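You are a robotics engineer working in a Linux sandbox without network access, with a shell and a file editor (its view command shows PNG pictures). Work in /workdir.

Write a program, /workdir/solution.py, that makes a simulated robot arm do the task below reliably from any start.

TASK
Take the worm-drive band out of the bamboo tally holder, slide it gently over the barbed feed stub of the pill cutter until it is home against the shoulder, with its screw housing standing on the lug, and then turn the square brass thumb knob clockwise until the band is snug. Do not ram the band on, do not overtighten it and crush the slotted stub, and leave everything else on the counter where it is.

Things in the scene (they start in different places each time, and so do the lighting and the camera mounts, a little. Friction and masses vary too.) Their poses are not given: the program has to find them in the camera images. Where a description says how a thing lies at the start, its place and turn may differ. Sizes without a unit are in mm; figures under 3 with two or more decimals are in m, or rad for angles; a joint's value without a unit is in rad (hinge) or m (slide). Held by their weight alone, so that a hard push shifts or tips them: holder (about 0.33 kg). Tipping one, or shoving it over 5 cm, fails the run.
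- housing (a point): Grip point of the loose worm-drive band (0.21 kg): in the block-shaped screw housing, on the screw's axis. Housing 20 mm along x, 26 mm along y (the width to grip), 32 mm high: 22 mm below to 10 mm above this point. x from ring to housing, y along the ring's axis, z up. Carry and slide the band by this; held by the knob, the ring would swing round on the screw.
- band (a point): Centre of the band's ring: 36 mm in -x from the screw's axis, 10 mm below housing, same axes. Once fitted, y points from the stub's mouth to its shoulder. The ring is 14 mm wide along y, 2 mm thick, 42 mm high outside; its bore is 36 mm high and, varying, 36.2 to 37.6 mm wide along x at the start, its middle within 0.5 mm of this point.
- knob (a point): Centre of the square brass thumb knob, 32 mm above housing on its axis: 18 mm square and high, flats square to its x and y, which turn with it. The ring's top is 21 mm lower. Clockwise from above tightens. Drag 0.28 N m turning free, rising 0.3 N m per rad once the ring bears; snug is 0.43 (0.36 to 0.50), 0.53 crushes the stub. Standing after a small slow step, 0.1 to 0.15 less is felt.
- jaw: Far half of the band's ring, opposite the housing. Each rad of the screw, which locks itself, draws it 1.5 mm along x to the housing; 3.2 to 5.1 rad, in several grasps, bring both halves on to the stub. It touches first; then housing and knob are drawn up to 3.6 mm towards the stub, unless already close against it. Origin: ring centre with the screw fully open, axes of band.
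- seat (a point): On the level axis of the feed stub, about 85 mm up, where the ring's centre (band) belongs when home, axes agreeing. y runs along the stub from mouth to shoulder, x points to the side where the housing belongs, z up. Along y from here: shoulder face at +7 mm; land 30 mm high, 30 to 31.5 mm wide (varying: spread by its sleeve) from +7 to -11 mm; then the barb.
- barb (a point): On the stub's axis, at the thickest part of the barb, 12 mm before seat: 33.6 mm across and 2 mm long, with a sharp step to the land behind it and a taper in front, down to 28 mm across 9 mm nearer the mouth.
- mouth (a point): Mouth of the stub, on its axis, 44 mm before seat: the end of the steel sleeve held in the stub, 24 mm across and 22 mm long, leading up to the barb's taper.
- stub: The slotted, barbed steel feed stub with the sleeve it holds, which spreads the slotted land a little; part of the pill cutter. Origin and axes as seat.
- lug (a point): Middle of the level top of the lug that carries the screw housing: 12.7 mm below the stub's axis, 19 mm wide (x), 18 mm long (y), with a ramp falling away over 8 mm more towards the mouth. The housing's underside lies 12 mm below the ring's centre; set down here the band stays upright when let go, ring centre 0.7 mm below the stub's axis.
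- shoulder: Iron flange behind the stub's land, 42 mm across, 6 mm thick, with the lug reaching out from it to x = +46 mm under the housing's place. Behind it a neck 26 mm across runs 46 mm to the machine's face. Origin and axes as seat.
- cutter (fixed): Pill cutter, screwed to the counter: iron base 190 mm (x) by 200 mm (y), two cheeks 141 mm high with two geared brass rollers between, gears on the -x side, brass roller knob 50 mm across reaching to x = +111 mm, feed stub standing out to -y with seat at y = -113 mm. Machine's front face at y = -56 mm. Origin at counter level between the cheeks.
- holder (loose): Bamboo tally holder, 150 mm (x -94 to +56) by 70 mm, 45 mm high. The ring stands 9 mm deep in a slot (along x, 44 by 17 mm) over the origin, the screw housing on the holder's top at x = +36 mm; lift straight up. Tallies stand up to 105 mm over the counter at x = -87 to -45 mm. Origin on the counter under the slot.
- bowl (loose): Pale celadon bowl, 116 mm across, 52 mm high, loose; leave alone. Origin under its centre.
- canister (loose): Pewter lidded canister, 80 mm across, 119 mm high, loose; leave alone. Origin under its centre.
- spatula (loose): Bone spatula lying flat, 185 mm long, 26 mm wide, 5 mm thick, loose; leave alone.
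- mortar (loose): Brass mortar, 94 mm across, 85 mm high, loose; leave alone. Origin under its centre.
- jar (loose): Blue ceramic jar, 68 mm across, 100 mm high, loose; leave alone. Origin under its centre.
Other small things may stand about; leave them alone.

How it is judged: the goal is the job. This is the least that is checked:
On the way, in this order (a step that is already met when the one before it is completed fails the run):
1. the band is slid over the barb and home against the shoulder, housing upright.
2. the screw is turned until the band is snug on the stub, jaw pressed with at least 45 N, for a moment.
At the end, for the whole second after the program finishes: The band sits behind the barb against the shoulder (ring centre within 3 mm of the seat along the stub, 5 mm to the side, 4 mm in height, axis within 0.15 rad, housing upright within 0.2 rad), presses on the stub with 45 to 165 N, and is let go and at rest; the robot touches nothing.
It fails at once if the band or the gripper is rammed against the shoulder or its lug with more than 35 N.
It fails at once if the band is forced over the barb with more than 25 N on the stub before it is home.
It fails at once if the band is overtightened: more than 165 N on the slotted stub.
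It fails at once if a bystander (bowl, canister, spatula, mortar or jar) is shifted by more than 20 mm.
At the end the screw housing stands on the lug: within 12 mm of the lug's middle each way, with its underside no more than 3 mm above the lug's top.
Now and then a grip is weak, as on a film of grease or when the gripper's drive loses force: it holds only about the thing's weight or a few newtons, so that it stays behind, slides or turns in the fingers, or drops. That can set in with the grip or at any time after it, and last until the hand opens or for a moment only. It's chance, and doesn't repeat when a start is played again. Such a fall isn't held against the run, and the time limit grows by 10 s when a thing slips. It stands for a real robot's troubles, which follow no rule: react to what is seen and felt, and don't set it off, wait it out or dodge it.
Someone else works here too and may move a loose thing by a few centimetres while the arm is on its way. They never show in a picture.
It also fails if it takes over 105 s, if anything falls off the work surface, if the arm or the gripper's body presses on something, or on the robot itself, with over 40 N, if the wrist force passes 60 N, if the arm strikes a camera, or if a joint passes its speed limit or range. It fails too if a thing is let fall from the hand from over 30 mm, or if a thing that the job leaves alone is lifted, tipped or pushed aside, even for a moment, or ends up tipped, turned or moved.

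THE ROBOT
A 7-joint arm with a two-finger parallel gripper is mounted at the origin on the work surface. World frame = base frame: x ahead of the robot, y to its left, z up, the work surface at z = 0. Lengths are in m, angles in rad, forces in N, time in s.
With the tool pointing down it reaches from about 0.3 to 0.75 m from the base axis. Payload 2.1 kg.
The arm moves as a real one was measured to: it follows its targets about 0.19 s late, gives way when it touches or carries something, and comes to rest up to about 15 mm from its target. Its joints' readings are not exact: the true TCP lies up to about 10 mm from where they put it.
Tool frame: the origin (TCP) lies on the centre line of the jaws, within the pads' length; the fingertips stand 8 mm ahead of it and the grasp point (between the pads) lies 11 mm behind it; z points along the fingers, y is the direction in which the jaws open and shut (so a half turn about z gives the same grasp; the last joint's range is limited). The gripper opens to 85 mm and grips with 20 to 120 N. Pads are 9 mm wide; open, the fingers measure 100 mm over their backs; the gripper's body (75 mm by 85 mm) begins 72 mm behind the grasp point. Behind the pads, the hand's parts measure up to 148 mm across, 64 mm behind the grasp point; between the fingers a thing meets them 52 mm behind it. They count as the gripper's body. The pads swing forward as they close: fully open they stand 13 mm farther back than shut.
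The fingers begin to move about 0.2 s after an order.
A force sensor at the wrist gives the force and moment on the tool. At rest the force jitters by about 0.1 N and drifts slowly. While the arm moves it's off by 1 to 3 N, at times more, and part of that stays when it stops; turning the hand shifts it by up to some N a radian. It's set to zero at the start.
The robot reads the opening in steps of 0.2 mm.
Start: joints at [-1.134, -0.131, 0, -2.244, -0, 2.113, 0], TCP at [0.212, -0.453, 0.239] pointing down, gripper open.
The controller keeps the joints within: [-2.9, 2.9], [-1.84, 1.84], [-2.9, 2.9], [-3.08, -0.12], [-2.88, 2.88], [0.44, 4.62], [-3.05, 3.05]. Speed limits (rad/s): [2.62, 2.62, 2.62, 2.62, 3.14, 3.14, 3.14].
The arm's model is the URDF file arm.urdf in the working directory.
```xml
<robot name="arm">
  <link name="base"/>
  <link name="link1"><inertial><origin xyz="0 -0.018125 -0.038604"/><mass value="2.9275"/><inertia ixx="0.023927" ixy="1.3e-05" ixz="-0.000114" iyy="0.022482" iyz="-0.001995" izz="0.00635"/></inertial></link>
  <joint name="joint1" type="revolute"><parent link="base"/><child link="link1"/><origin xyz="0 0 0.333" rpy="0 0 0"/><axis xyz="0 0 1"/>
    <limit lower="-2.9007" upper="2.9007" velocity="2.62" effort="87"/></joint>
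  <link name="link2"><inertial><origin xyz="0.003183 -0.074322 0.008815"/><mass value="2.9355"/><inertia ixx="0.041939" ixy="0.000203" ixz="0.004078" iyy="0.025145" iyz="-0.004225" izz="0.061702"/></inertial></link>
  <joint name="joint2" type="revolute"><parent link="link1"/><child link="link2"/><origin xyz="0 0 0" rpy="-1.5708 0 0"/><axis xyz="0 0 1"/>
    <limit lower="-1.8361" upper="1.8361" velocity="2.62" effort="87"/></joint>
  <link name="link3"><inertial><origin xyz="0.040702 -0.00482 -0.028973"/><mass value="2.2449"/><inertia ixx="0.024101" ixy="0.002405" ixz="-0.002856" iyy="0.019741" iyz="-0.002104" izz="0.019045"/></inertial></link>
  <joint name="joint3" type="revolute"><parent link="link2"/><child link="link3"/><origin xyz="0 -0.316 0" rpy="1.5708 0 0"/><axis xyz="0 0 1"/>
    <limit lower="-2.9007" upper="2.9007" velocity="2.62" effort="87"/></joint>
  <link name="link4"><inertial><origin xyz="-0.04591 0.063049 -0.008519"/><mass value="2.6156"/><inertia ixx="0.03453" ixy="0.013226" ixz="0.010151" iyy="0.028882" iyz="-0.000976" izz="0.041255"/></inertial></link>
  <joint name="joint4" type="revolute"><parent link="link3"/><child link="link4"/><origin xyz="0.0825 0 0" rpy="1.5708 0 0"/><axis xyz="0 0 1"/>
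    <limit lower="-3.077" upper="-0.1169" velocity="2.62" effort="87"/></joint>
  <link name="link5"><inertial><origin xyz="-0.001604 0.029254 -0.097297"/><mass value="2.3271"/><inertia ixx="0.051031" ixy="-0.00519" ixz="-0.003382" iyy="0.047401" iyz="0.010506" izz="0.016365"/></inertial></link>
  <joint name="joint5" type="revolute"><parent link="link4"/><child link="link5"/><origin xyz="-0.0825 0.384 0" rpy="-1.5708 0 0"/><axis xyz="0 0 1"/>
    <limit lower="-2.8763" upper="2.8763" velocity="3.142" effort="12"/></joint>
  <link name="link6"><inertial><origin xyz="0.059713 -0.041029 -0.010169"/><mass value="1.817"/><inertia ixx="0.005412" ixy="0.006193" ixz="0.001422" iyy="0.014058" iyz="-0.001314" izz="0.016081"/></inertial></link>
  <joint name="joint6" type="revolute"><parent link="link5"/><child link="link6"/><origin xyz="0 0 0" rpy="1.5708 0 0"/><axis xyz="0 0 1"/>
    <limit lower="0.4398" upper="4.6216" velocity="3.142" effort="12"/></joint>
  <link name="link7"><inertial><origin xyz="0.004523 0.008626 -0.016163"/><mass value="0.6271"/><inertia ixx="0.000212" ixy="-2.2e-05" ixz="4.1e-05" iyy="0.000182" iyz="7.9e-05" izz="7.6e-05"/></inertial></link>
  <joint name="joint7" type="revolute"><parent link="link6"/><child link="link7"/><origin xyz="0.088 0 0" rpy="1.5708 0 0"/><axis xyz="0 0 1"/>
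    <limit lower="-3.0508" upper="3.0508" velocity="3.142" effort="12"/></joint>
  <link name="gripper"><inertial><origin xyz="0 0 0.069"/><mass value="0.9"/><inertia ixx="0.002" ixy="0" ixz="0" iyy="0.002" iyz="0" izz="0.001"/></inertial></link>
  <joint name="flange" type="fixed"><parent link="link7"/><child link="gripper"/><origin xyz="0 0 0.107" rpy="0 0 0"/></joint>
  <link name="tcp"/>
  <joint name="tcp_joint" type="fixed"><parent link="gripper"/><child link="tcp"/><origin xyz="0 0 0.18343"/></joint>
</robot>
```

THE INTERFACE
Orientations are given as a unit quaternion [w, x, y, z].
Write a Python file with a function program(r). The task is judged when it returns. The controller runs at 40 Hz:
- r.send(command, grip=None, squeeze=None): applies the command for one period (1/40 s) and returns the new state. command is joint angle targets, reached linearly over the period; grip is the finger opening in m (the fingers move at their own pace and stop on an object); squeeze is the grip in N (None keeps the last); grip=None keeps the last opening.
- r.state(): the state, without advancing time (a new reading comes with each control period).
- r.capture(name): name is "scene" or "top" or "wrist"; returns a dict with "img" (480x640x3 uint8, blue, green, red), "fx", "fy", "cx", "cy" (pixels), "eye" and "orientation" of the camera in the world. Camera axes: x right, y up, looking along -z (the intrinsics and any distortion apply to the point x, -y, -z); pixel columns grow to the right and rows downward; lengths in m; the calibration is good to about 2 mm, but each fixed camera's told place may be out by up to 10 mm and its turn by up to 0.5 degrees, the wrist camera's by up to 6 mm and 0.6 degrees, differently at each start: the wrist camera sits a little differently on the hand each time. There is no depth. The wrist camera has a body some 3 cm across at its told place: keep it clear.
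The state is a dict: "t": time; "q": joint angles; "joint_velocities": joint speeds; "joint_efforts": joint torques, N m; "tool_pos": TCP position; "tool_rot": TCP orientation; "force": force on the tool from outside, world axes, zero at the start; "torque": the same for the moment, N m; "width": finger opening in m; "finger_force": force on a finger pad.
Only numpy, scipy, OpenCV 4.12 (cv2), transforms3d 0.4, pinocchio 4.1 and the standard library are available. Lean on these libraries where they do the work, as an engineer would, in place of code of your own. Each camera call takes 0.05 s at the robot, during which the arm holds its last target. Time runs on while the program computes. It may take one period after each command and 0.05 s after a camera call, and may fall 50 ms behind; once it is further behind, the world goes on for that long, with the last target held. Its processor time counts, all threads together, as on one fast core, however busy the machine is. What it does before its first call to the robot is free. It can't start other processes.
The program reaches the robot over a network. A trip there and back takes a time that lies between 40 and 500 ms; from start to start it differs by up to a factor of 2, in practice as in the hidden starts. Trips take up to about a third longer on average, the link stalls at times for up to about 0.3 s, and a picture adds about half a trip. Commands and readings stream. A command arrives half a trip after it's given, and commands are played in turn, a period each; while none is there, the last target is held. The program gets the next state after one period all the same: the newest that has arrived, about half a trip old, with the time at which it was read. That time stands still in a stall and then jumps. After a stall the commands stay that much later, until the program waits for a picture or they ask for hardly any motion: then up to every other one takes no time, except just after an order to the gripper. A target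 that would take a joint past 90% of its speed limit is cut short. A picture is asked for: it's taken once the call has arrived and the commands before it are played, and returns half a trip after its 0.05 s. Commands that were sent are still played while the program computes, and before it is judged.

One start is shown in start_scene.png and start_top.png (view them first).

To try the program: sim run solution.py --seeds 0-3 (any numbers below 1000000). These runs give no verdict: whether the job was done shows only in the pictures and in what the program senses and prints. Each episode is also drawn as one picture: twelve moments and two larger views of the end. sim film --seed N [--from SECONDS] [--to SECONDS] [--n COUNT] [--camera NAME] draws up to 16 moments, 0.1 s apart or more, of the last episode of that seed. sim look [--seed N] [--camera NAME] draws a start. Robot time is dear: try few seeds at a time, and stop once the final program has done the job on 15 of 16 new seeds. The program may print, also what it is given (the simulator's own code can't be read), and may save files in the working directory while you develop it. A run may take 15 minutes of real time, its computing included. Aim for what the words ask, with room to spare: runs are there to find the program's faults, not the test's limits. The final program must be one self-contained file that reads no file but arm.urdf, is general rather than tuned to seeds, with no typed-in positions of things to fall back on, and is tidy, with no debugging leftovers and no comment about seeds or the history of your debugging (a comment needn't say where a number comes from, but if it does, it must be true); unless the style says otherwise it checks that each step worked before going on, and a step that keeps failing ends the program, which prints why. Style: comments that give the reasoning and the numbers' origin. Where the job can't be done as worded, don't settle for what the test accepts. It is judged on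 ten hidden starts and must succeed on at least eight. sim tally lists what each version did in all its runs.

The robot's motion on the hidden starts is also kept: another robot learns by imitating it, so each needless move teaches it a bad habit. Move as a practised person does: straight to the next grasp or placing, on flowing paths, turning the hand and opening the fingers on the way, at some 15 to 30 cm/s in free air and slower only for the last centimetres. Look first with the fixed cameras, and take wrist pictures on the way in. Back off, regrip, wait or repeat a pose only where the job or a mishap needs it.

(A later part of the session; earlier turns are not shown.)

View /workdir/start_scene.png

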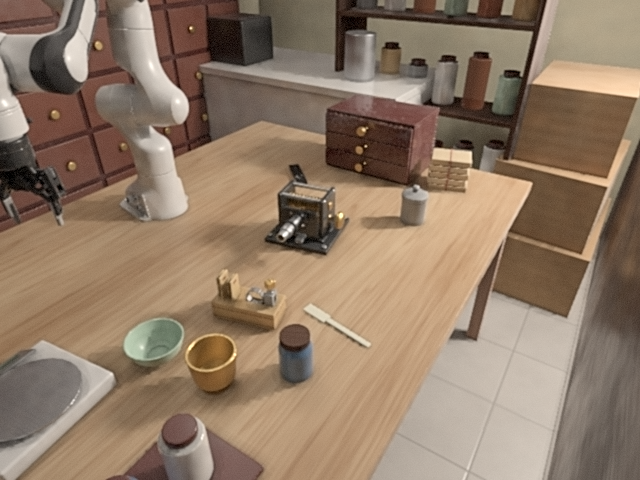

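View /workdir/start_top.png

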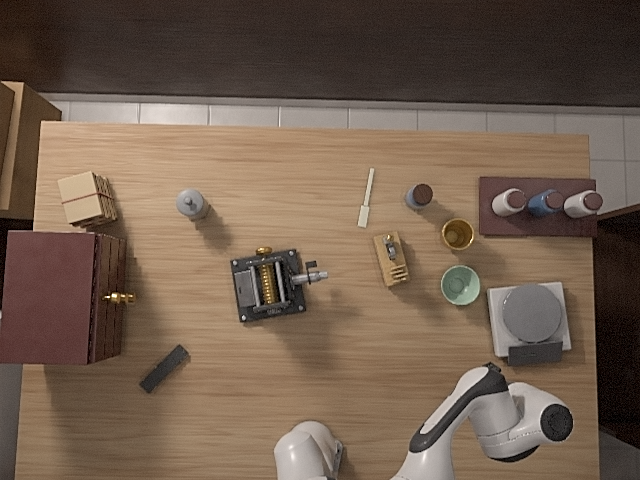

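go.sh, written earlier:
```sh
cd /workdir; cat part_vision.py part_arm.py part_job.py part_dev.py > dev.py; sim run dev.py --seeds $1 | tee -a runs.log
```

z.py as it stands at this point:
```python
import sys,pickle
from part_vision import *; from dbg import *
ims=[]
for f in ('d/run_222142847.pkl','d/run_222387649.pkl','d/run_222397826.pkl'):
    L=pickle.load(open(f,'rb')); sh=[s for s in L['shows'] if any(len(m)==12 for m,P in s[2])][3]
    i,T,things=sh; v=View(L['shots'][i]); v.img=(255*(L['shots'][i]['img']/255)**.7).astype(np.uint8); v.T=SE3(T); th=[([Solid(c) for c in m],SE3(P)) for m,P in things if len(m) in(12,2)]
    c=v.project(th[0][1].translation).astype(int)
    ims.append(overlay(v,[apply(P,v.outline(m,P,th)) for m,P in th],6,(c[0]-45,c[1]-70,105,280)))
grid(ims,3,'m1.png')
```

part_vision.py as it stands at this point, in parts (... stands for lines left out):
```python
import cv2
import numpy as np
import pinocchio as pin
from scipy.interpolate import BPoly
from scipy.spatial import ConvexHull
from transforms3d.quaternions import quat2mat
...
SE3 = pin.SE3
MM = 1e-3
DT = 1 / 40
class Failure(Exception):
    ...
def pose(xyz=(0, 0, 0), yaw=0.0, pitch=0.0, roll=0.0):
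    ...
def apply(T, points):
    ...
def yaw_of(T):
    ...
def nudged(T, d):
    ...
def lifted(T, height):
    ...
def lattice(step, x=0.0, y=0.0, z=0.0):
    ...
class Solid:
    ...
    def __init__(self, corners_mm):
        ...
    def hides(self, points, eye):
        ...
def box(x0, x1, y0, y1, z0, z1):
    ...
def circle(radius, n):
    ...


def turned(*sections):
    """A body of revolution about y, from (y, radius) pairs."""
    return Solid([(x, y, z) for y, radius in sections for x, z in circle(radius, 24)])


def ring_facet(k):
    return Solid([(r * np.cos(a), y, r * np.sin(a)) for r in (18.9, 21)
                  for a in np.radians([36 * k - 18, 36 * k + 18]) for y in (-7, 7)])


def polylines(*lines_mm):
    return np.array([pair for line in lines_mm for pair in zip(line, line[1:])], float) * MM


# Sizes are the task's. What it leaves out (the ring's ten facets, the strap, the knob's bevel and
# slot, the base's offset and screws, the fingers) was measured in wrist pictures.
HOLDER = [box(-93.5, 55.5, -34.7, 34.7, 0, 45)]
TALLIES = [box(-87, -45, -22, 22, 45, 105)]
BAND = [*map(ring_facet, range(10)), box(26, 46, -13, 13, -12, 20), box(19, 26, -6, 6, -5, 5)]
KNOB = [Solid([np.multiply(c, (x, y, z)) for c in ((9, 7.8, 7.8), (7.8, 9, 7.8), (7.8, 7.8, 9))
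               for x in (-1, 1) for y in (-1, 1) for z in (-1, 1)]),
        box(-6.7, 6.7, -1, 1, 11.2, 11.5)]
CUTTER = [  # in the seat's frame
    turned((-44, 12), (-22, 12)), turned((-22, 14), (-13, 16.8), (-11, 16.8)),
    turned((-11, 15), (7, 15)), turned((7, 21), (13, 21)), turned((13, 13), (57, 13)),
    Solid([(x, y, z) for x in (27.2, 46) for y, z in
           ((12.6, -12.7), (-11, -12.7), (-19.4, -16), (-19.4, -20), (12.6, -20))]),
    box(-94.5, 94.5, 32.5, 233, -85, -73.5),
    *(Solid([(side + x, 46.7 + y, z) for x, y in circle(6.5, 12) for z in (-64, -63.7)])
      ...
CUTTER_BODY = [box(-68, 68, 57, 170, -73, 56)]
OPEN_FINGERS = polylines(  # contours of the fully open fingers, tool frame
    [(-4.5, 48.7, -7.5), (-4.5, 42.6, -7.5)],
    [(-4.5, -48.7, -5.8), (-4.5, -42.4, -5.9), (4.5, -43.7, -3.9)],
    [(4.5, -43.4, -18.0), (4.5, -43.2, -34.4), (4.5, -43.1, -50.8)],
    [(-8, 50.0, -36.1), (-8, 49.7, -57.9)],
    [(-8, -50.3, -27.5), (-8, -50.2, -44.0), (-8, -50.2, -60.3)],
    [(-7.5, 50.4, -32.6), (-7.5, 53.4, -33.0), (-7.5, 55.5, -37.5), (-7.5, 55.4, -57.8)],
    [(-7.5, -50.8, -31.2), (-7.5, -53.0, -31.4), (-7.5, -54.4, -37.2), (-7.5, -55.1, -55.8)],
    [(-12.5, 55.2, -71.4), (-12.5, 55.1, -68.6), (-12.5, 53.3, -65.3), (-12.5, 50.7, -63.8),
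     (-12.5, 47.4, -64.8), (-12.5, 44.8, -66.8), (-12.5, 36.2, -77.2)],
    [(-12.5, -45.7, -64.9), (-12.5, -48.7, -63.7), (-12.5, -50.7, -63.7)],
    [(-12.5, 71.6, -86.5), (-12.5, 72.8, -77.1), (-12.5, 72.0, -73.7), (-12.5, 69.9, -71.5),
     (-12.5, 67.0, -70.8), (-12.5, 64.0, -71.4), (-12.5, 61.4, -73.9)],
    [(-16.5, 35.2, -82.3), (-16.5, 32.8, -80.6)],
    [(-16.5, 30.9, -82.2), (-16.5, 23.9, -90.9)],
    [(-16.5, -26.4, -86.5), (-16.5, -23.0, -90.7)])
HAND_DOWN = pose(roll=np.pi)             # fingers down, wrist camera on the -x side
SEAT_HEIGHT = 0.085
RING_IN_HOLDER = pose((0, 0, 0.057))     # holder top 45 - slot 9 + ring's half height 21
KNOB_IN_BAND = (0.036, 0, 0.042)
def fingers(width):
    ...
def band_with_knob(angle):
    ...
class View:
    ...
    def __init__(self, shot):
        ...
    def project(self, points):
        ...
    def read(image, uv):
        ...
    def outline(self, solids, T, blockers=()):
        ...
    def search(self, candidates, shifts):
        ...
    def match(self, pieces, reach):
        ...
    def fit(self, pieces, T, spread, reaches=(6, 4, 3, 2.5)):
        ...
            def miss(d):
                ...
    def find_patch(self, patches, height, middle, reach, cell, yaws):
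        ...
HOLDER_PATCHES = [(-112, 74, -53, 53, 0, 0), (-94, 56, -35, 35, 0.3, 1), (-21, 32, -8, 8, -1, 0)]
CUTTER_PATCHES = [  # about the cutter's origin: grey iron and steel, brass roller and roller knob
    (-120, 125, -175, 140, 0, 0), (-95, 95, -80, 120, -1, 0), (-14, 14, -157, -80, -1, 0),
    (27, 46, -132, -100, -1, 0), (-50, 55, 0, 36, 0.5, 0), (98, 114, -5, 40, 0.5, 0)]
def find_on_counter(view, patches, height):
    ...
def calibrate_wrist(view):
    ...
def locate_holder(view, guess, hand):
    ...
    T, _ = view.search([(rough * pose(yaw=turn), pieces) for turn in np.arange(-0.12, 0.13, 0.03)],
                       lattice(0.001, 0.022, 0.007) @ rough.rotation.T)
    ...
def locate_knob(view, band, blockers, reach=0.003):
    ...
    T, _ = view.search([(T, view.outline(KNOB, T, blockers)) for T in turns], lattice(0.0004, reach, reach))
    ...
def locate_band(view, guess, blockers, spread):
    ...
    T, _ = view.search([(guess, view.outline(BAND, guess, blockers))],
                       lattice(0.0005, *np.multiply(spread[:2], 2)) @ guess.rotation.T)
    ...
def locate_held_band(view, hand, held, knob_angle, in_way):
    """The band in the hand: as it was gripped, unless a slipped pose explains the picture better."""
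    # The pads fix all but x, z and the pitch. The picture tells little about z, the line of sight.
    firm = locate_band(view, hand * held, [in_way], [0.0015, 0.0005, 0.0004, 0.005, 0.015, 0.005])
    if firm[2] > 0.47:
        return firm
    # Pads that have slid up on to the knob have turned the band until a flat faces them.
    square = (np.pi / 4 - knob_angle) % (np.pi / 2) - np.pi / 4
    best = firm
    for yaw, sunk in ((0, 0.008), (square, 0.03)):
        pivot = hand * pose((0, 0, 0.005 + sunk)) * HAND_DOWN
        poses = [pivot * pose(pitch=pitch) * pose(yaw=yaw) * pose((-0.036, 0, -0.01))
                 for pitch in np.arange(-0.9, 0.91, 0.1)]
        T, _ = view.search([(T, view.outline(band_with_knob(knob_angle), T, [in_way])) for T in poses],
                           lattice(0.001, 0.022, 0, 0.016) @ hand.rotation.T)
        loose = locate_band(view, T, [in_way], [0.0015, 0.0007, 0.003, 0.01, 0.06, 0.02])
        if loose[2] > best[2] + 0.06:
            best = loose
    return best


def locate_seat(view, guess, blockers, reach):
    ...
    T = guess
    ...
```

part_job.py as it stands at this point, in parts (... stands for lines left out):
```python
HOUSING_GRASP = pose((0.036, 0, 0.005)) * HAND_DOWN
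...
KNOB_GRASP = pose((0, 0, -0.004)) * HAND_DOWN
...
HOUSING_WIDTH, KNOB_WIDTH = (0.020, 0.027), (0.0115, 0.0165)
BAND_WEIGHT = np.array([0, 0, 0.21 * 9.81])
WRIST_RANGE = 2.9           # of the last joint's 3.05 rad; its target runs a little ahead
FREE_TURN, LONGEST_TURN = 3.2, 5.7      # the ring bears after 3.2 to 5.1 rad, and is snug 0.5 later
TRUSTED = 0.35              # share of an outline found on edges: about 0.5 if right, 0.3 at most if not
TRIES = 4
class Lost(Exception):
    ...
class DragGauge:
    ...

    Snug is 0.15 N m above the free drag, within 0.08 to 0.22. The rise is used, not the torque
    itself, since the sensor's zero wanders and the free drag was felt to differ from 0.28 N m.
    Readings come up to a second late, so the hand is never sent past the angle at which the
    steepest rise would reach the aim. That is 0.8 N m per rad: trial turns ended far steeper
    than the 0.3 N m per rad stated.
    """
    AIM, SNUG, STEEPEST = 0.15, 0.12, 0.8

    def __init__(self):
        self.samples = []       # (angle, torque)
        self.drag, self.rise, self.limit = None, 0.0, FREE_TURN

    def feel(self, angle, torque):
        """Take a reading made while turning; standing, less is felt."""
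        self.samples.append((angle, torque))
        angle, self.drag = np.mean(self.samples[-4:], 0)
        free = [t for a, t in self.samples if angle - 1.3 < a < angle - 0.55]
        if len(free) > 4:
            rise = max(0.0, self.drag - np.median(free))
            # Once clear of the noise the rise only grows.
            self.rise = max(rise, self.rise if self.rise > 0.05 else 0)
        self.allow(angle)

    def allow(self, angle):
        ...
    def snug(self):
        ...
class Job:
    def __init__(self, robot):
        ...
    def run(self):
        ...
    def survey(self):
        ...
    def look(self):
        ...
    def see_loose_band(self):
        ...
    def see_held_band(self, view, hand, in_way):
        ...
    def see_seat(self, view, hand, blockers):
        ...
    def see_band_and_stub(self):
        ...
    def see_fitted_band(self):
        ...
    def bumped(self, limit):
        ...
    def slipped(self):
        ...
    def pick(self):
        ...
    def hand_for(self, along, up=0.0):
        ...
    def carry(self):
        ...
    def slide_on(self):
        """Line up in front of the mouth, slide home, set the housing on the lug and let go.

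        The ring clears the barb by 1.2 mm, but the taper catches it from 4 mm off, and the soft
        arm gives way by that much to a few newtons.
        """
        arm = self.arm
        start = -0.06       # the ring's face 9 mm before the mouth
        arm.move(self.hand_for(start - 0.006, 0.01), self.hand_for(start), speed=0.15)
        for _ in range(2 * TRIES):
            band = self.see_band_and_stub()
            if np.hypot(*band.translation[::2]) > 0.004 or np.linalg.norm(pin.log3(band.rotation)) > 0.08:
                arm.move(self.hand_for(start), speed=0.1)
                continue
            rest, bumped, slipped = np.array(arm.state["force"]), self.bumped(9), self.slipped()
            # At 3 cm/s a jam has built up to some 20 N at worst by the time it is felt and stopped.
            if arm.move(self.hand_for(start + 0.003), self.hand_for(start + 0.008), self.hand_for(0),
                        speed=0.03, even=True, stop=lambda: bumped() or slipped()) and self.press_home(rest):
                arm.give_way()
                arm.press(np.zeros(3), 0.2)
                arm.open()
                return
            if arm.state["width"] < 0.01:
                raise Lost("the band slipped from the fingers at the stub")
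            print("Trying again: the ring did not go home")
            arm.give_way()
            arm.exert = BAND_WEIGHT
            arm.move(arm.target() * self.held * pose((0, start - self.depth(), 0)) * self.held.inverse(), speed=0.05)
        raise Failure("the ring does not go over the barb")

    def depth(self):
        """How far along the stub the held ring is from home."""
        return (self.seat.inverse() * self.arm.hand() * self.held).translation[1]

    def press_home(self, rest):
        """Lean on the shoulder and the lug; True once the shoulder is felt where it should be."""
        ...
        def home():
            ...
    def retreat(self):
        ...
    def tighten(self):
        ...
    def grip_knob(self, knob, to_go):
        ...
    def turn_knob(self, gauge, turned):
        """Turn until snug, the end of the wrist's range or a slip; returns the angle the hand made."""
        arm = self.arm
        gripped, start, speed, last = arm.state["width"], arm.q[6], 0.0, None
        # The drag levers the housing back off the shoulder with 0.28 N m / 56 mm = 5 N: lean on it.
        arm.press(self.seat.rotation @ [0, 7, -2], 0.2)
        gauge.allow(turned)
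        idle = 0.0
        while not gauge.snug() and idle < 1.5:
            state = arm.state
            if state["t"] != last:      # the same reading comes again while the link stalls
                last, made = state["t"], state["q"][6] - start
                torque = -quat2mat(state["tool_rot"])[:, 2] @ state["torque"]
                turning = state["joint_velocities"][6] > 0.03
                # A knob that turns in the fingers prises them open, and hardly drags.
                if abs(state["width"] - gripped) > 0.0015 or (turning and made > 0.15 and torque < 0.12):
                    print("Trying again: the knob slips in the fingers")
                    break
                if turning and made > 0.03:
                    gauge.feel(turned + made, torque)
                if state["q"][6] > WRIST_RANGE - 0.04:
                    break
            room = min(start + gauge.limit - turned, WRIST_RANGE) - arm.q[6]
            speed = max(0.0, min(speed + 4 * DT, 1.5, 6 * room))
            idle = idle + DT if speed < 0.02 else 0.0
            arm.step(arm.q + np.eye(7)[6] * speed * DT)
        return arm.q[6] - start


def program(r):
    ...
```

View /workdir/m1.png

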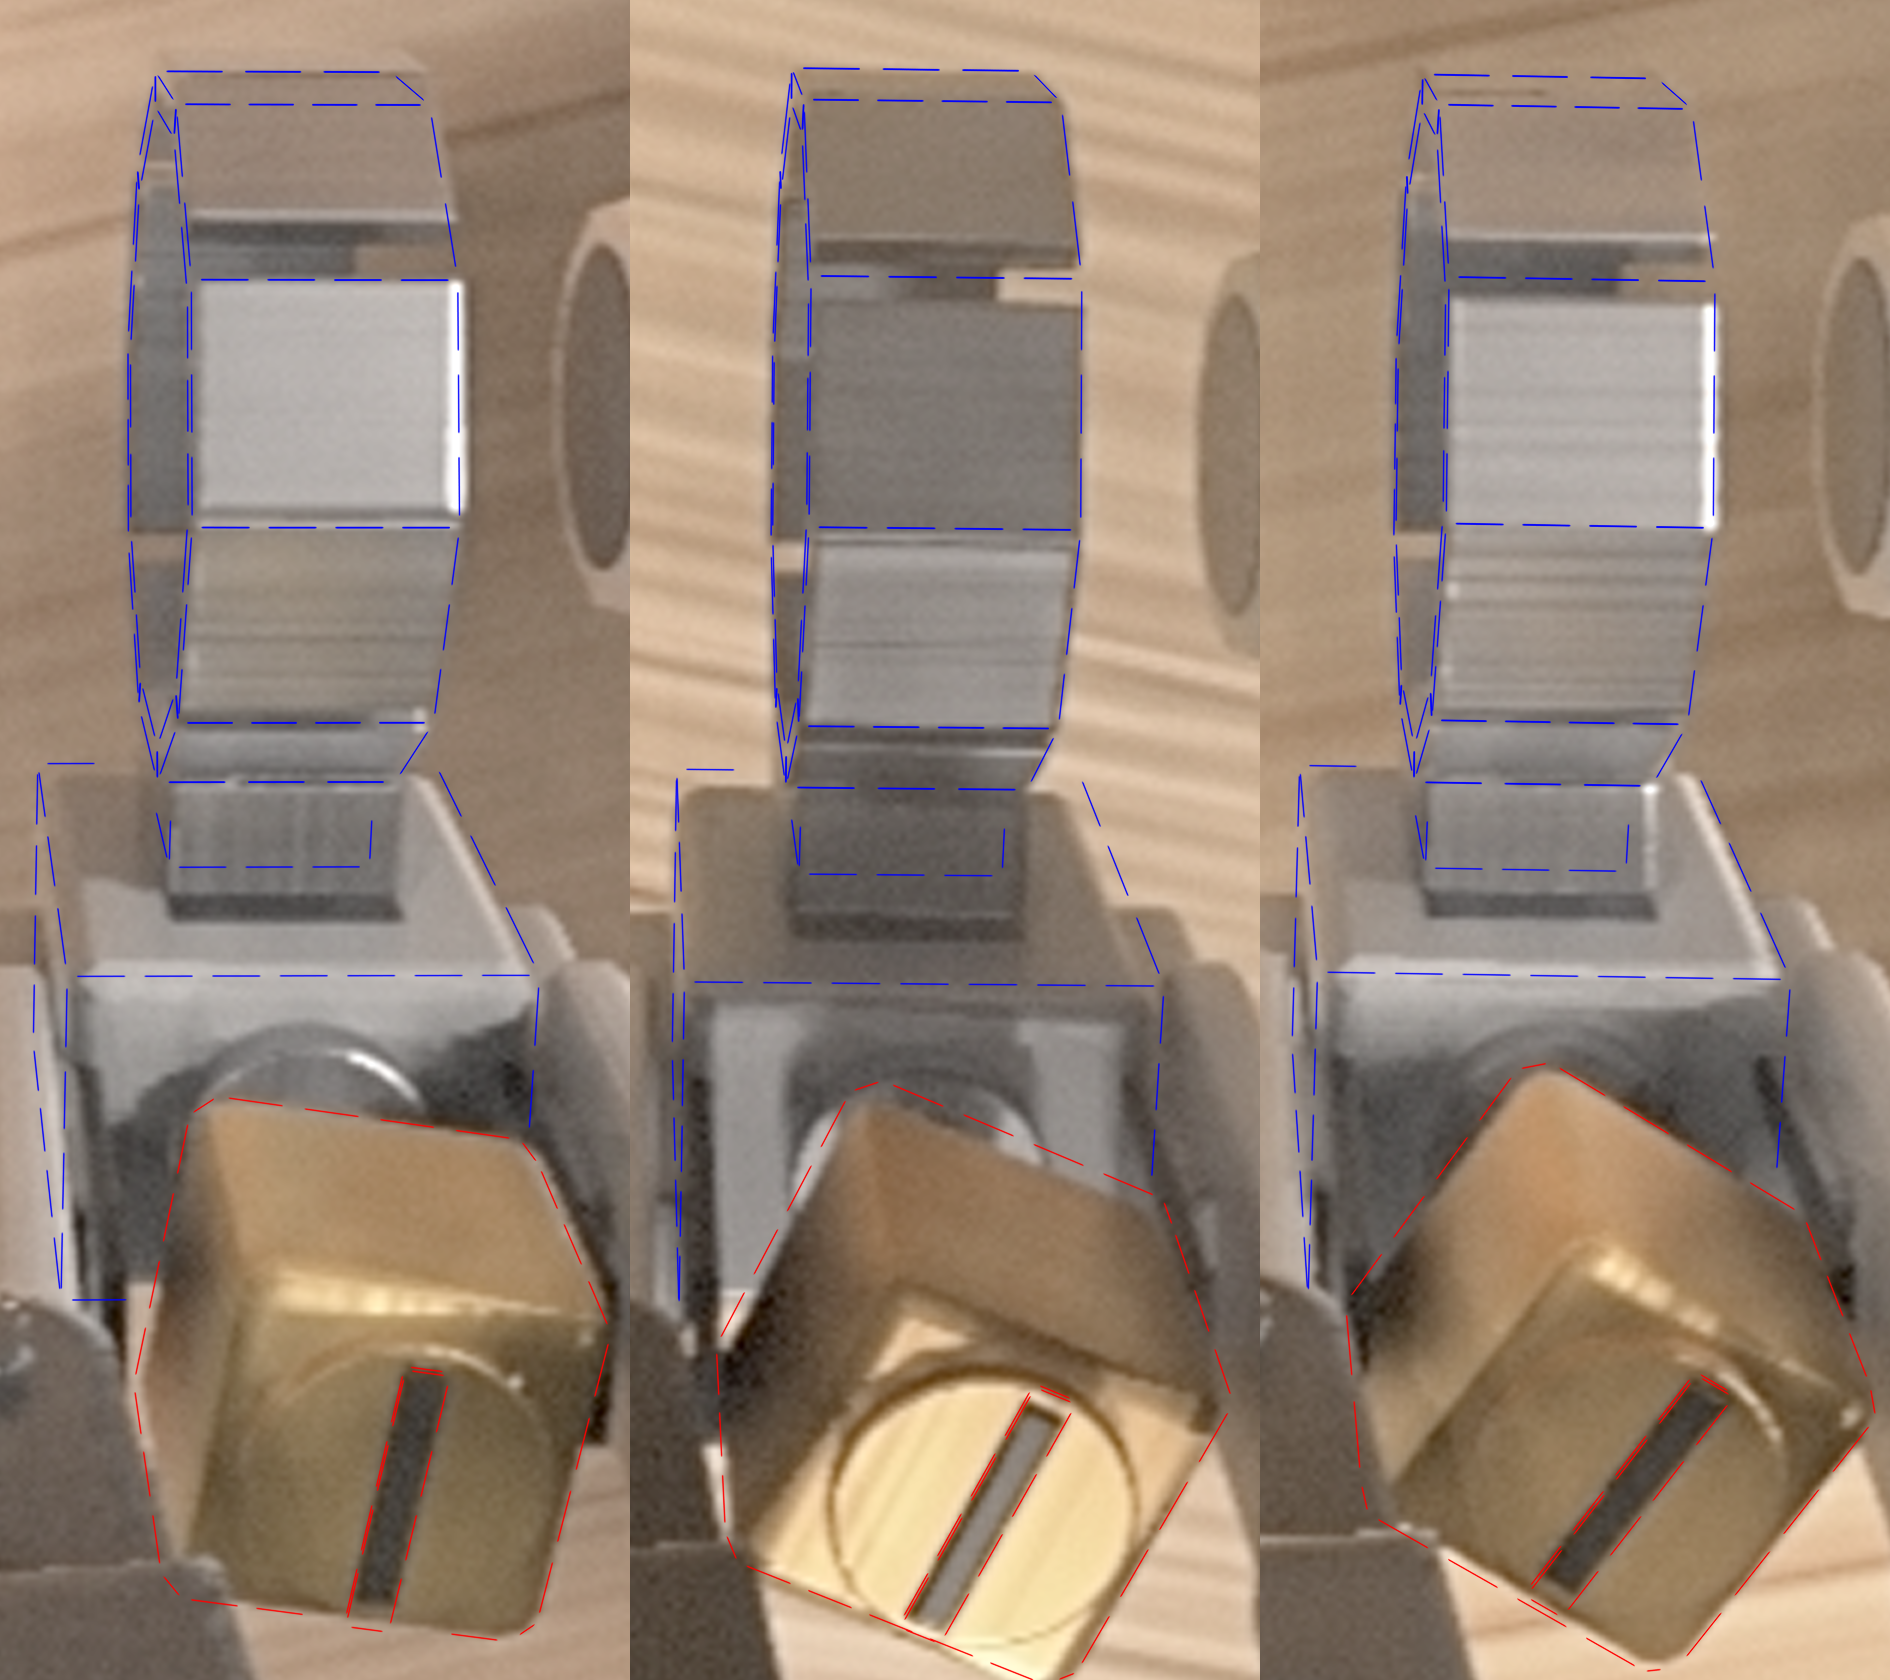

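```bash
cd /workdir; cat > cal6.py <<'E'
import sys,pickle
import part_vision as pv
from part_vision import *
def rounded(c,h,b): return Solid([np.add(c,np.multiply(np.subtract(h,b*(1-np.eye(3)[k])),(x,y,z))) for k in range(3) for x in(-1,1) for y in(-1,1) for z in(-1,1)])
def facet(a0,a1,sh,k,w):
    m=np.radians(36*k); n=np.array([np.cos(m),np.sin(m)]); t=np.array([-n[1],n[0]])
    return Solid([(*(lambda p:(p[0]+sh,y,p[1]))(r*n+l*t),) for r in (18,20) for l in (-a0,a1) for y in(-w,w)])
def build(p):
    B=[facet(p['g4'] if k==4 else 6.4 if k!=7 else p['g3'],p['g3'] if k==3 else p['g4'] if k==6 else 6.4,p['jaw'] if k in(4,5,6) else 0,k,p['w']) for k in range(10)]
    B+=[rounded((36,0,4),(10,13,16),p['hb']),box(19,26.5,-p['sw'],p['sw'],-p['sz'],p['sz'])]
    return B,[rounded((0,0,0),(9,9,9),p['kb']),box(-p['sl'],p['sl'],-1,1,p['z']-.3,p['z'])]
data=[]
for f in ('d/run_222142847.pkl','d/run_222387649.pkl','d/run_222397826.pkl','d/run_222387248.pkl'):
    L=pickle.load(open(f,'rb')); mount=None
    for i,T,things in L['shows']:
        d={len(m):SE3(P) for m,P in things}
        if 12 in d and .02<L['shots'][i]['state']['width']<.025:
            v=View(L['shots'][i]); hand=v.T*SE3(pickle.load(open('d/c2.pkl','rb'))[1]).inverse(); v.T=SE3(T)
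            data.append((v,d[12],yaw_of(d[12].inverse()*d[2]),(fingers(.022),hand),f[-8:-4]))
def ev(p,pr=False):
    pv.BAND,pv.KNOB=build(p); Q=[]
    for v,B,a,h,n in data:
        T=B
        for _ in range(2): T,q=v.fit(v.outline(pv.band_with_knob(a),T,[h]),T,[.0015,.0007,.003,.01,.04,.01],(4,3,2.5))
        P=v.outline(pv.band_with_knob(a),T,[h]); uv,nn,w=v.match(apply(T,P),2.5); r=((uv-v.project(apply(T,P.mean(1))))*nn).sum(1)
        Q.append(np.mean(w*np.exp(-r*r/1.5)))
        if pr: print(n,round(q,2),((h[1].inverse()*T).translation*1e3).round(1),((B.inverse()*T).translation*1e3).round(1),pin.log3((B.inverse()*T).rotation).round(3))
    return np.mean(Q)
p=dict(g4=4.5,g3=5.3,jaw=-.5,w=7,hb=1.,sw=6.7,sz=8,kb=1.7,sl=6.5,z=11); st=dict(g4=.6,g3=.4,jaw=.4,w=.15,hb=.3,sw=.25,sz=.8,kb=.25,sl=.25,z=.4)
best=ev(p,1)
for it in range(3):
    for k in p:
        for s in (1,-1):
            while (e:=ev(dict(p,**{k:p[k]+s*st[k]})))>best+.0005: best=e; p[k]+=s*st[k]
print(best,p); ev(p,1)
E
OMP_NUM_THREADS=1 python3 cal6.py
```

```text
2847 0.66 [-36.    0.3   5.5] [ 0.7 -0.  -0.3] [-0.007 -0.018 -0.006]
2847 0.56 [-34.3   0.    7.8] [ 0.4  0.1 -0.3] [-0.006 -0.013 -0.007]
2847 0.69 [-36.1   0.7   5. ] [ 0.2 -0.3  0.8] [-0.009 -0.022 -0.008]
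7649 0.64 [-34.9  -0.2   4.5] [ 0.2 -0.   1.1] [-0.004 -0.02  -0.011]
7649 0.63 [-34.9  -0.3   4.5] [ 0.3 -0.   0.5] [-0.003 -0.016 -0.005]
7826 0.63 [-34.5  -0.1   6. ] [ 1.1  0.1 -0.4] [-0.005 -0.015 -0.005]
7826 0.64 [-34.5  -0.1   5.6] [0.1 0.  0. ] [-0.004 -0.003  0.   ]
7826 0.65 [-34.6  -0.    5.6] [-0.2 -0.1  0.3] [-0.003  0.005  0.003]
7248 0.62 [-34.8  -0.6   8.8] [-0.2 -0.1  1.9] [-0.008 -0.035 -0.011]
7248 0.62 [-35.   -0.7   8.1] [-0.2 -0.2  2.3] [-0.004 -0.043 -0.008]
0.5789528218450348 {'g4': 4.5, 'g3': 5.3, 'jaw': -0.5, 'w': 6.85, 'hb': 1.6, 'sw': 6.2, 'sz': 7.2, 'kb': 1.7, 'sl': 6.25, 'z': 10.2}
2847 0.67 [-36.1   0.3   5.3] [ 0.7 -0.1 -0.2] [-0.013 -0.017 -0.008]
2847 0.54 [-34.4   0.2   7.4] [ 0.3 -0.1  0.2] [-0.012 -0.018 -0.008]
2847 0.71 [-36.2   0.7   4.7] [ 0.1 -0.3  1.1] [-0.007 -0.021 -0.002]
7649 0.68 [-35.   -0.2   4.5] [ 0.1 -0.1  1.1] [-0.013 -0.011 -0.014]
7649 0.63 [-35.1  -0.3   4.2] [ 0.2 -0.1  0.8] [-0.01  -0.008 -0.008]
7826 0.68 [-34.9  -0.    5.7] [ 0.7 -0.1 -0.2] [-0.011  0.001 -0.002]
7826 0.67 [-35.    0.1   5.4] [-0.4 -0.1  0.2] [-0.01   0.017  0.005]
7826 0.68 [-34.9   0.1   5.4] [-0.5 -0.2  0.5] [-0.009  0.017  0.007]
7248 0.66 [-35.4  -0.5   8.5] [-0.7 -0.2  2.2] [-0.013 -0.007 -0.008]
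7248 0.64 [-35.4  -0.6   7.9] [-0.7 -0.3  2.4] [-0.008 -0.016 -0.006]
```

```bash
cd /workdir; python3 - <<'E'
s=open('part_vision.py').read()
a=s.index("def ring_facet"); b=s.index("def polylines")
s=s[:a]+'''def bevelled(centre, half, bevel):
    corners = [np.subtract(half, bevel * (1 - axis)) for axis in np.eye(3)]
    return Solid([centre + c * (x, y, z) for c in corners for x in (-1, 1) for y in (-1, 1) for z in (-1, 1)])


def ring_facet(k):
    """One of the ring's ten plates. Plates 4 to 6 are the jaw, with a gap on either side."""
    ends = {3: (-6.4, 5.3), 4: (-4.5, 6.4), 6: (-6.4, 4.5), 7: (-5.3, 6.4)}.get(k, (-6.4, 6.4))
    plate = [(r, y, t) for r in (18, 20) for y in (-6.9, 6.9) for t in ends]
    return Solid(apply(pose((-0.5 * (k in (4, 5, 6)), 0, 0), pitch=-k * np.pi / 5), np.array(plate)))


'''+s[b:]
a=s.index("BAND = ["); b=s.index("CUTTER = [")
s=s[:a]+'''BAND = [*map(ring_facet, range(10)), bevelled((36, 0, 4), (10, 13, 16), 1.5), box(19, 26.5, -6.3, 6.3, -7.2, 7.2)]
KNOB = [bevelled((0, 0, 0), (9, 9, 9), 1.7), box(-6.3, 6.3, -1, 1, 10, 10.3)]
'''+s[b:]
s=s.replace("if firm[2] > 0.47:","if firm[2] > 0.58:").replace("best[2] + 0.06","best[2] + 0.05")
open('part_vision.py','w').write(s)
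s=open('part_job.py').read()
a=s.index("        start = -0.06 "); b=s.index("    def depth(")
s=s[:a]+'''        start = -0.06       # the ring's face 9 mm before the mouth
        up = 0.0015         # too high, the taper eases the ring down; too low, the lug's edge stops it
        arm.move(self.hand_for(start - 0.006, 0.01), self.hand_for(start, up), speed=0.15)
        for _ in range(2 * TRIES):
            band = self.see_band_and_stub()
            if np.hypot(*band.translation[::2]) > 0.005 or np.linalg.norm(pin.log3(band.rotation)) > 0.08:
                arm.move(self.hand_for(start, up), speed=0.1)
                continue
            rest, bumped, slipped = np.array(arm.state["force"]), self.bumped(9), self.slipped()
            path = [self.hand_for(share * start, up) for share in (0.95, 0.85, 0.25)] + [self.hand_for(0)]
            # At 3 cm/s a jam adds 12 N a second, so it is felt and stopped well short of 25 N.
            if arm.move(*path, speed=0.03, even=True, stop=lambda: bumped() or slipped()) and self.press_home(rest):
                arm.give_way()
                arm.press(np.zeros(3), 0.2)
                arm.open()
                return
            if arm.state["width"] < 0.01:
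                raise Lost("the band slipped from the fingers at the stub")
            print("Trying again: the ring did not go home")
            start, up = max(-0.06, self.depth() - 0.012), min(up + 0.001, 0.0035)
            arm.give_way()
            arm.exert = BAND_WEIGHT
            arm.move(pose(self.seat.rotation[:, 1] * (start - self.depth())) * arm.target(), speed=0.05)
        raise Failure("the ring does not go over the barb")

'''+s[b:]
s=s.replace("AIM, SNUG, STEEPEST = 0.15, 0.12, 0.8","AIM, SNUG, STEEPEST = 0.17, 0.135, 0.8").replace("angle - 1.3 < a < angle - 0.55","angle - 0.9 < a < angle - 0.5").replace("if len(free) > 4:","if len(free) > 3:")
s=s.replace("            speed = max(0.0, min(speed + 4 * DT, 1.5, 6 * room))","""            # Ease down to the pace the link allows before the ring can bear.
            pace = np.clip(0.4 + 1.8 * (start + FREE_TURN - 0.25 - turned - arm.q[6]), 0.4, 1.5)
            speed = max(0.0, min(speed + 4 * DT, pace, 5 * room))""")
open('part_job.py','w').write(s)
E
sh go.sh 4-9 | grep -v "look err"
```

```text
seed 4: ran (34.2 s, 1.34 s of it while the program computed)
  peaks (forces smoothed over 0.04 s; joint_speed as a share of its limit): {'wrist_N': 10.38, 'joint_speed': 0.61}
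  printed:
    0.0 survey 0.6714 0.7925 0.8415 <450.0 -203.0 0.0|0.000 0.000 -0.040> <510.6 185.3 85.0|0.000 0.000 -0.200>
    3.1 holder 0.718 <460.1 -216.4 2.6|-0.001 0.001 -0.054> band 0.6282 <-0.8 0.1 56.9|-0.026 0.006 0.019>
    4.4 holder 0.7262 <460.2 -214.7 1.8|-0.001 -0.003 -0.052> band 0.5731 <-0.2 0.1 56.8|-0.023 0.006 0.023>
    6.7 gripped 0.02177 [0.73 0.23 1.09] 101.4
    9.0 held 0.6214 <-36.5 0.3 6.6|-3.138 0.021 -0.000>
    9.0 seat 0.5356 <521.7 174.8 83.9|0.007 -0.018 -0.209>
    9.0 rel <-11.5 -67.5 46.2|-0.004 -0.002 0.007>
    10.3 held 0.6204 <-36.4 0.3 6.9|-3.140 0.023 0.001>
    10.3 seat 0.4553 <520.4 175.8 84.9|0.002 0.001 -0.207>
    10.3 rel <0.6 -62.8 -0.0|-0.007 -0.004 -0.004>
    Trying again: the ring did not go home
    13.7 held 0.6012 <-36.4 0.2 7.2|-3.140 0.022 0.001>
    13.7 seat 0.5113 <520.9 176.1 85.2|-0.005 -0.003 -0.208>
    13.7 rel <1.5 -34.7 1.0|-0.010 0.017 -0.013>
    Trying again: the ring did not go home
    16.0 held 0.6188 <-36.3 0.2 7.5|-3.140 0.020 0.001>
    16.0 seat 0.5134 <520.9 176.3 85.2|-0.000 0.002 -0.208>
    16.0 rel <0.9 -34.7 1.1|-0.013 0.015 -0.014>
    18.4 home True [0.34 -2.97 1.80] <0.8 -0.1 2.7|-0.002 -0.004 0.001>
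    19.8 seat 0.6181 <521.3 175.2 86.0|-0.000 -0.001 -0.209>
    19.8 fitted 0.7152 <0.9 -0.4 -1.1|-0.017 0.005 0.013> 2.62
    22.6 knob 0.01381 [0.13 0.29 -4.47] 99.63 -2.322
    31.5 turned 4.741 0.1355 0.483 2.419
    32.3 seat 0.6879 <520.3 173.5 85.3|0.003 0.004 -0.211>
    32.3 fitted 0.53 <-3.6 -0.0 0.0|-0.016 0.011 -0.008> 1.07
    Done: snug after 4.7 rad, drag 0.14 N m above free
    d/run_222611749.pkl
seed 5: ran (25.67 s, 1.12 s of it while the program computed)
  peaks (forces smoothed over 0.04 s; joint_speed as a share of its limit): {'wrist_N': 11.55, 'joint_speed': 0.59}
  printed:
    0.0 survey 0.5911 0.8287 0.8428 <386.0 -304.0 0.0|0.000 -0.000 0.200> <588.0 97.4 85.0|0.000 0.000 -0.080>
    2.9 holder 0.6201 <389.5 -316.9 3.7|-0.001 0.003 0.197> band 0.6305 <-0.5 0.4 56.9|-0.016 -0.003 0.016>
    4.1 holder 0.6328 <390.4 -315.2 2.4|-0.002 0.003 0.200> band 0.5877 <-1.1 0.2 56.9|-0.025 0.001 0.015>
    6.2 gripped 0.02212 [0.86 0.05 1.10] 100.7
    8.7 held 0.62 <-34.5 -0.0 6.6|3.139 -0.000 0.005>
    8.7 seat 0.5644 <589.6 91.5 83.8|-0.001 -0.014 -0.110>
    8.7 rel <2.4 -69.4 45.9|-0.001 0.014 0.022>
    9.9 held 0.6252 <-34.5 -0.1 6.9|3.136 -0.001 0.006>
    9.9 seat 0.4626 <589.1 93.2 84.6|0.007 0.001 -0.106>
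    9.9 rel <-0.7 -61.6 1.0|-0.010 0.001 -0.007>
    13.2 home True [-0.14 -3.85 1.38] <0.4 0.1 1.8|-0.002 -0.002 0.000>
    14.5 seat 0.6475 <589.3 92.1 86.1|-0.006 -0.003 -0.109>
    14.5 fitted 0.6313 <0.4 -0.0 -2.5|-0.016 0.010 0.014> 2.297
    17.1 knob 0.01398 [0.13 -0.04 -3.67] 99.71 -2.148
    23.1 turned 3.796 0.1401 0.5073 1.648
    23.9 seat 0.728 <588.9 90.7 86.5|-0.002 -0.001 -0.111>
    23.9 fitted 0.5571 <-3.7 -0.5 -0.8|-0.009 0.018 -0.007> 1.693
    Done: snug after 3.8 rad, drag 0.14 N m above free
    d/run_222602673.pkl
seed 6: ran (34.35 s, 1.7 s of it while the program computed)
  peaks (forces smoothed over 0.04 s; joint_speed as a share of its limit): {'wrist_N': 10.03, 'joint_speed': 0.6}
  printed:
    0.0 survey 0.7068 0.7897 0.8643 <572.0 -107.0 0.0|0.000 -0.000 0.200> <637.5 161.1 85.0|0.000 0.000 -0.040>
    3.9 holder 0.5543 <576.3 -112.5 1.7|0.000 -0.004 0.187> band 0.6838 <-0.0 -0.8 57.0|-0.029 0.008 0.016>
    5.4 holder 0.592 <576.0 -110.5 1.2|0.001 -0.005 0.189> band 0.5943 <0.4 -0.6 56.8|-0.027 0.005 0.017>
    7.6 gripped 0.0223 [0.49 0.52 1.08] 99.66
    9.2 held 0.681 <-35.3 -1.4 6.8|3.128 0.008 0.039>
    9.2 seat 0.5164 <644.4 156.1 83.6|-0.004 -0.016 -0.067>
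    9.2 rel <-4.0 -69.6 46.0|-0.009 0.008 -0.013>
    11.0 held 0.683 <-35.4 -1.4 6.9|3.126 0.005 0.040>
    11.0 seat 0.4295 <643.6 157.7 85.1|0.003 0.002 -0.063>
    11.0 rel <-0.5 -62.5 1.4|-0.009 0.001 -0.004>
    14.4 home True [0.15 -3.77 0.51] <-0.5 0.4 0.3|-0.002 -0.001 0.001>
    16.0 seat 0.5872 <644.1 156.7 86.0|0.000 -0.005 -0.067>
    16.0 fitted 0.7039 <-1.0 -0.1 -1.7|-0.023 0.005 0.008> 2.375
    18.9 knob 0.01398 [0.63 -0.11 -5.20] 99.69 -2.142
    31.6 turned 4.668 0.1384 0.4807 2.526
    32.5 seat 0.7356 <642.9 155.5 86.4|0.001 0.006 -0.069>
    32.5 fitted 0.7037 <-3.8 -2.4 -0.8|-0.012 0.011 0.000> 0.9056
    Done: snug after 4.7 rad, drag 0.14 N m above free
    d/run_222613667.pkl
seed 7: ran (28.95 s, 1.68 s of it while the program computed)
  peaks (forces smoothed over 0.04 s; joint_speed as a share of its limit): {'wrist_N': 9.8, 'joint_speed': 0.59}
  printed:
    0.0 survey 0.6939 0.7964 0.8332 <541.0 -88.0 0.0|0.000 -0.000 0.160> <628.0 7.4 85.0|0.000 0.000 -0.080>
    3.8 holder 0.7532 <539.2 -97.3 2.8|0.000 -0.001 0.127> band 0.6842 <-1.1 -0.3 57.0|-0.018 -0.001 0.006>
    5.2 holder 0.7443 <539.2 -95.4 1.5|-0.000 -0.002 0.131> band 0.6217 <-1.8 -0.3 57.0|-0.021 0.012 0.003>
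    7.4 gripped 0.02212 [0.47 0.39 1.02] 100.8
    8.7 held 0.6406 <-35.1 -0.9 6.5|3.136 0.012 0.023>
    8.7 seat 0.5578 <626.9 0.0 84.1|-0.002 -0.015 -0.139>
    8.7 rel <5.4 -66.8 45.8|-0.003 0.001 0.034>
    10.6 held 0.6836 <-35.1 -0.8 6.4|3.133 0.010 0.025>
    10.6 seat 0.5033 <626.3 1.4 85.5|0.004 0.002 -0.135>
    10.6 rel <-0.4 -61.8 0.9|-0.010 0.001 -0.006>
    14.1 home True [0.25 -4.55 0.29] <-0.1 0.5 0.6|-0.003 -0.001 0.001>
    15.5 seat 0.5927 <627.2 0.7 85.2|-0.008 -0.006 -0.139>
    15.5 fitted 0.7116 <-1.2 -0.2 -0.4|-0.017 0.008 0.010> 2.528
    18.3 knob 0.01398 [0.69 0.01 -5.51] 96.32 -2.521
    26.2 turned 4.312 0.1359 0.4848 1.791
    27.1 seat 0.6611 <625.7 -1.0 86.9|-0.006 0.003 -0.138>
    27.1 fitted 0.4917 <-3.7 -0.9 -2.0|-0.004 0.005 -0.011> 1.403
    Done: snug after 4.3 rad, drag 0.14 N m above free
    d/run_222606283.pkl
seed 8: ran (30.43 s, 1.18 s of it while the program computed)
  peaks (forces smoothed over 0.04 s; joint_speed as a share of its limit): {'wrist_N': 10.31, 'joint_speed': 0.6}
  printed:
    0.0 survey 0.7081 0.843 0.6639 <490.0 -205.0 0.0|0.000 0.000 -0.240> <564.0 59.4 85.0|0.000 -0.000 0.160>
    3.0 holder 0.5243 <488.9 -210.0 1.9|-0.002 -0.002 -0.235> band 0.6792 <-0.9 -1.0 57.1|-0.024 0.009 0.019>
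    4.5 holder 0.5166 <490.3 -208.3 1.3|-0.002 -0.003 -0.232> band 0.6088 <-2.2 -0.7 57.3|-0.026 0.013 0.010>
    6.6 gripped 0.02195 [0.71 0.26 1.06] 100.8
    8.4 held 0.5852 <-35.6 -0.6 5.9|3.139 0.005 0.005>
    8.4 seat 0.548 <565.5 55.0 84.9|-0.003 -0.005 0.139>
    8.4 rel <1.6 -70.0 44.9|0.000 -0.002 0.015>
    9.6 held 0.6508 <-35.6 -0.8 5.7|3.134 0.010 0.014>
    9.6 seat 0.4814 <565.0 56.3 85.8|0.004 0.000 0.142>
    9.6 rel <-0.6 -60.6 0.5|-0.008 -0.004 -0.014>
    13.1 home True [1.10 -3.51 1.25] <1.8 0.4 0.7|-0.003 -0.002 0.002>
    14.4 seat 0.5808 <565.6 55.8 86.3|-0.008 -0.001 0.140>
    14.4 fitted 0.7179 <1.2 -0.4 -1.0|-0.015 0.002 0.002> 2.912
    17.1 knob 0.01381 [0.34 0.27 -4.97] 99.89 -2.799
    27.7 turned 4.867 0.1379 0.4781 2.068
    28.5 seat 0.6958 <565.8 54.2 86.4|0.001 -0.003 0.136>
    28.5 fitted 0.6356 <-3.9 -0.6 -0.6|-0.011 0.010 -0.004> 1.206
    Done: snug after 4.9 rad, drag 0.14 N m above free
    d/run_222638117.pkl
seed 9: ran (28.55 s, 2.09 s of it while the program computed)
  peaks (forces smoothed over 0.04 s; joint_speed as a share of its limit): {'wrist_N': 10.58, 'joint_speed': 0.6}
  printed:
    0.0 survey 0.6474 0.8072 0.828 <615.0 -315.0 0.0|0.000 0.000 -0.280> <681.0 -68.6 85.0|0.000 -0.000 0.160>
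    3.2 holder 0.7656 <602.5 -328.4 2.8|-0.000 -0.001 -0.280> band 0.673 <-0.5 -0.4 56.9|-0.022 -0.005 0.020>
    4.4 holder 0.7734 <603.3 -326.8 1.4|-0.003 0.000 -0.277> band 0.6014 <-1.2 -0.8 57.0|-0.022 0.007 0.025>
    6.5 gripped 0.0223 [0.37 0.44 0.81] 99.99
    8.2 held 0.5327 <-34.8 -0.7 6.1|3.138 0.005 0.008>
    8.2 seat 0.4956 <670.9 -80.5 84.8|-0.010 0.004 0.134>
    8.2 rel <14.0 -64.0 43.7|0.006 -0.008 0.017>
    10.0 held 0.5415 <-34.7 -0.7 6.2|3.135 0.006 0.014>
    10.0 seat 0.4465 <671.0 -79.0 85.4|0.004 -0.000 0.136>
    10.0 rel <-0.9 -61.4 0.1|-0.007 0.002 -0.011>
    13.7 home True [0.20 -3.22 2.36] <2.4 0.2 -0.1|-0.003 -0.002 0.001>
    15.1 seat 0.5345 <671.7 -79.7 85.4|-0.006 0.003 0.136>
    15.1 fitted 0.6223 <1.4 -0.3 -0.8|-0.011 -0.000 0.008> 2.576
    17.6 knob 0.01398 [0.78 0.31 -4.67] 95.23 -2.666
    25.8 turned 4.468 0.1355 0.4801 1.801
    26.7 seat 0.6348 <672.2 -80.7 84.9|0.007 -0.015 0.135>
    26.7 fitted 0.5233 <-3.9 -0.4 -0.2|-0.011 0.018 -0.011> 1.294
    Done: snug after 4.5 rad, drag 0.14 N m above free
    d/run_222642812.pkl
seed 4 drawn, picture: /workdir/pics/film_14_4.png
seed 5 drawn, picture: /workdir/pics/film_14_5.png
seed 6 drawn, picture: /workdir/pics/film_14_6.png
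seed 7 drawn, picture: /workdir/pics/film_14_7.png
seed 8 drawn, picture: /workdir/pics/film_14_8.png
seed 9 drawn, picture: /workdir/pics/film_14_9.png
6 run
```

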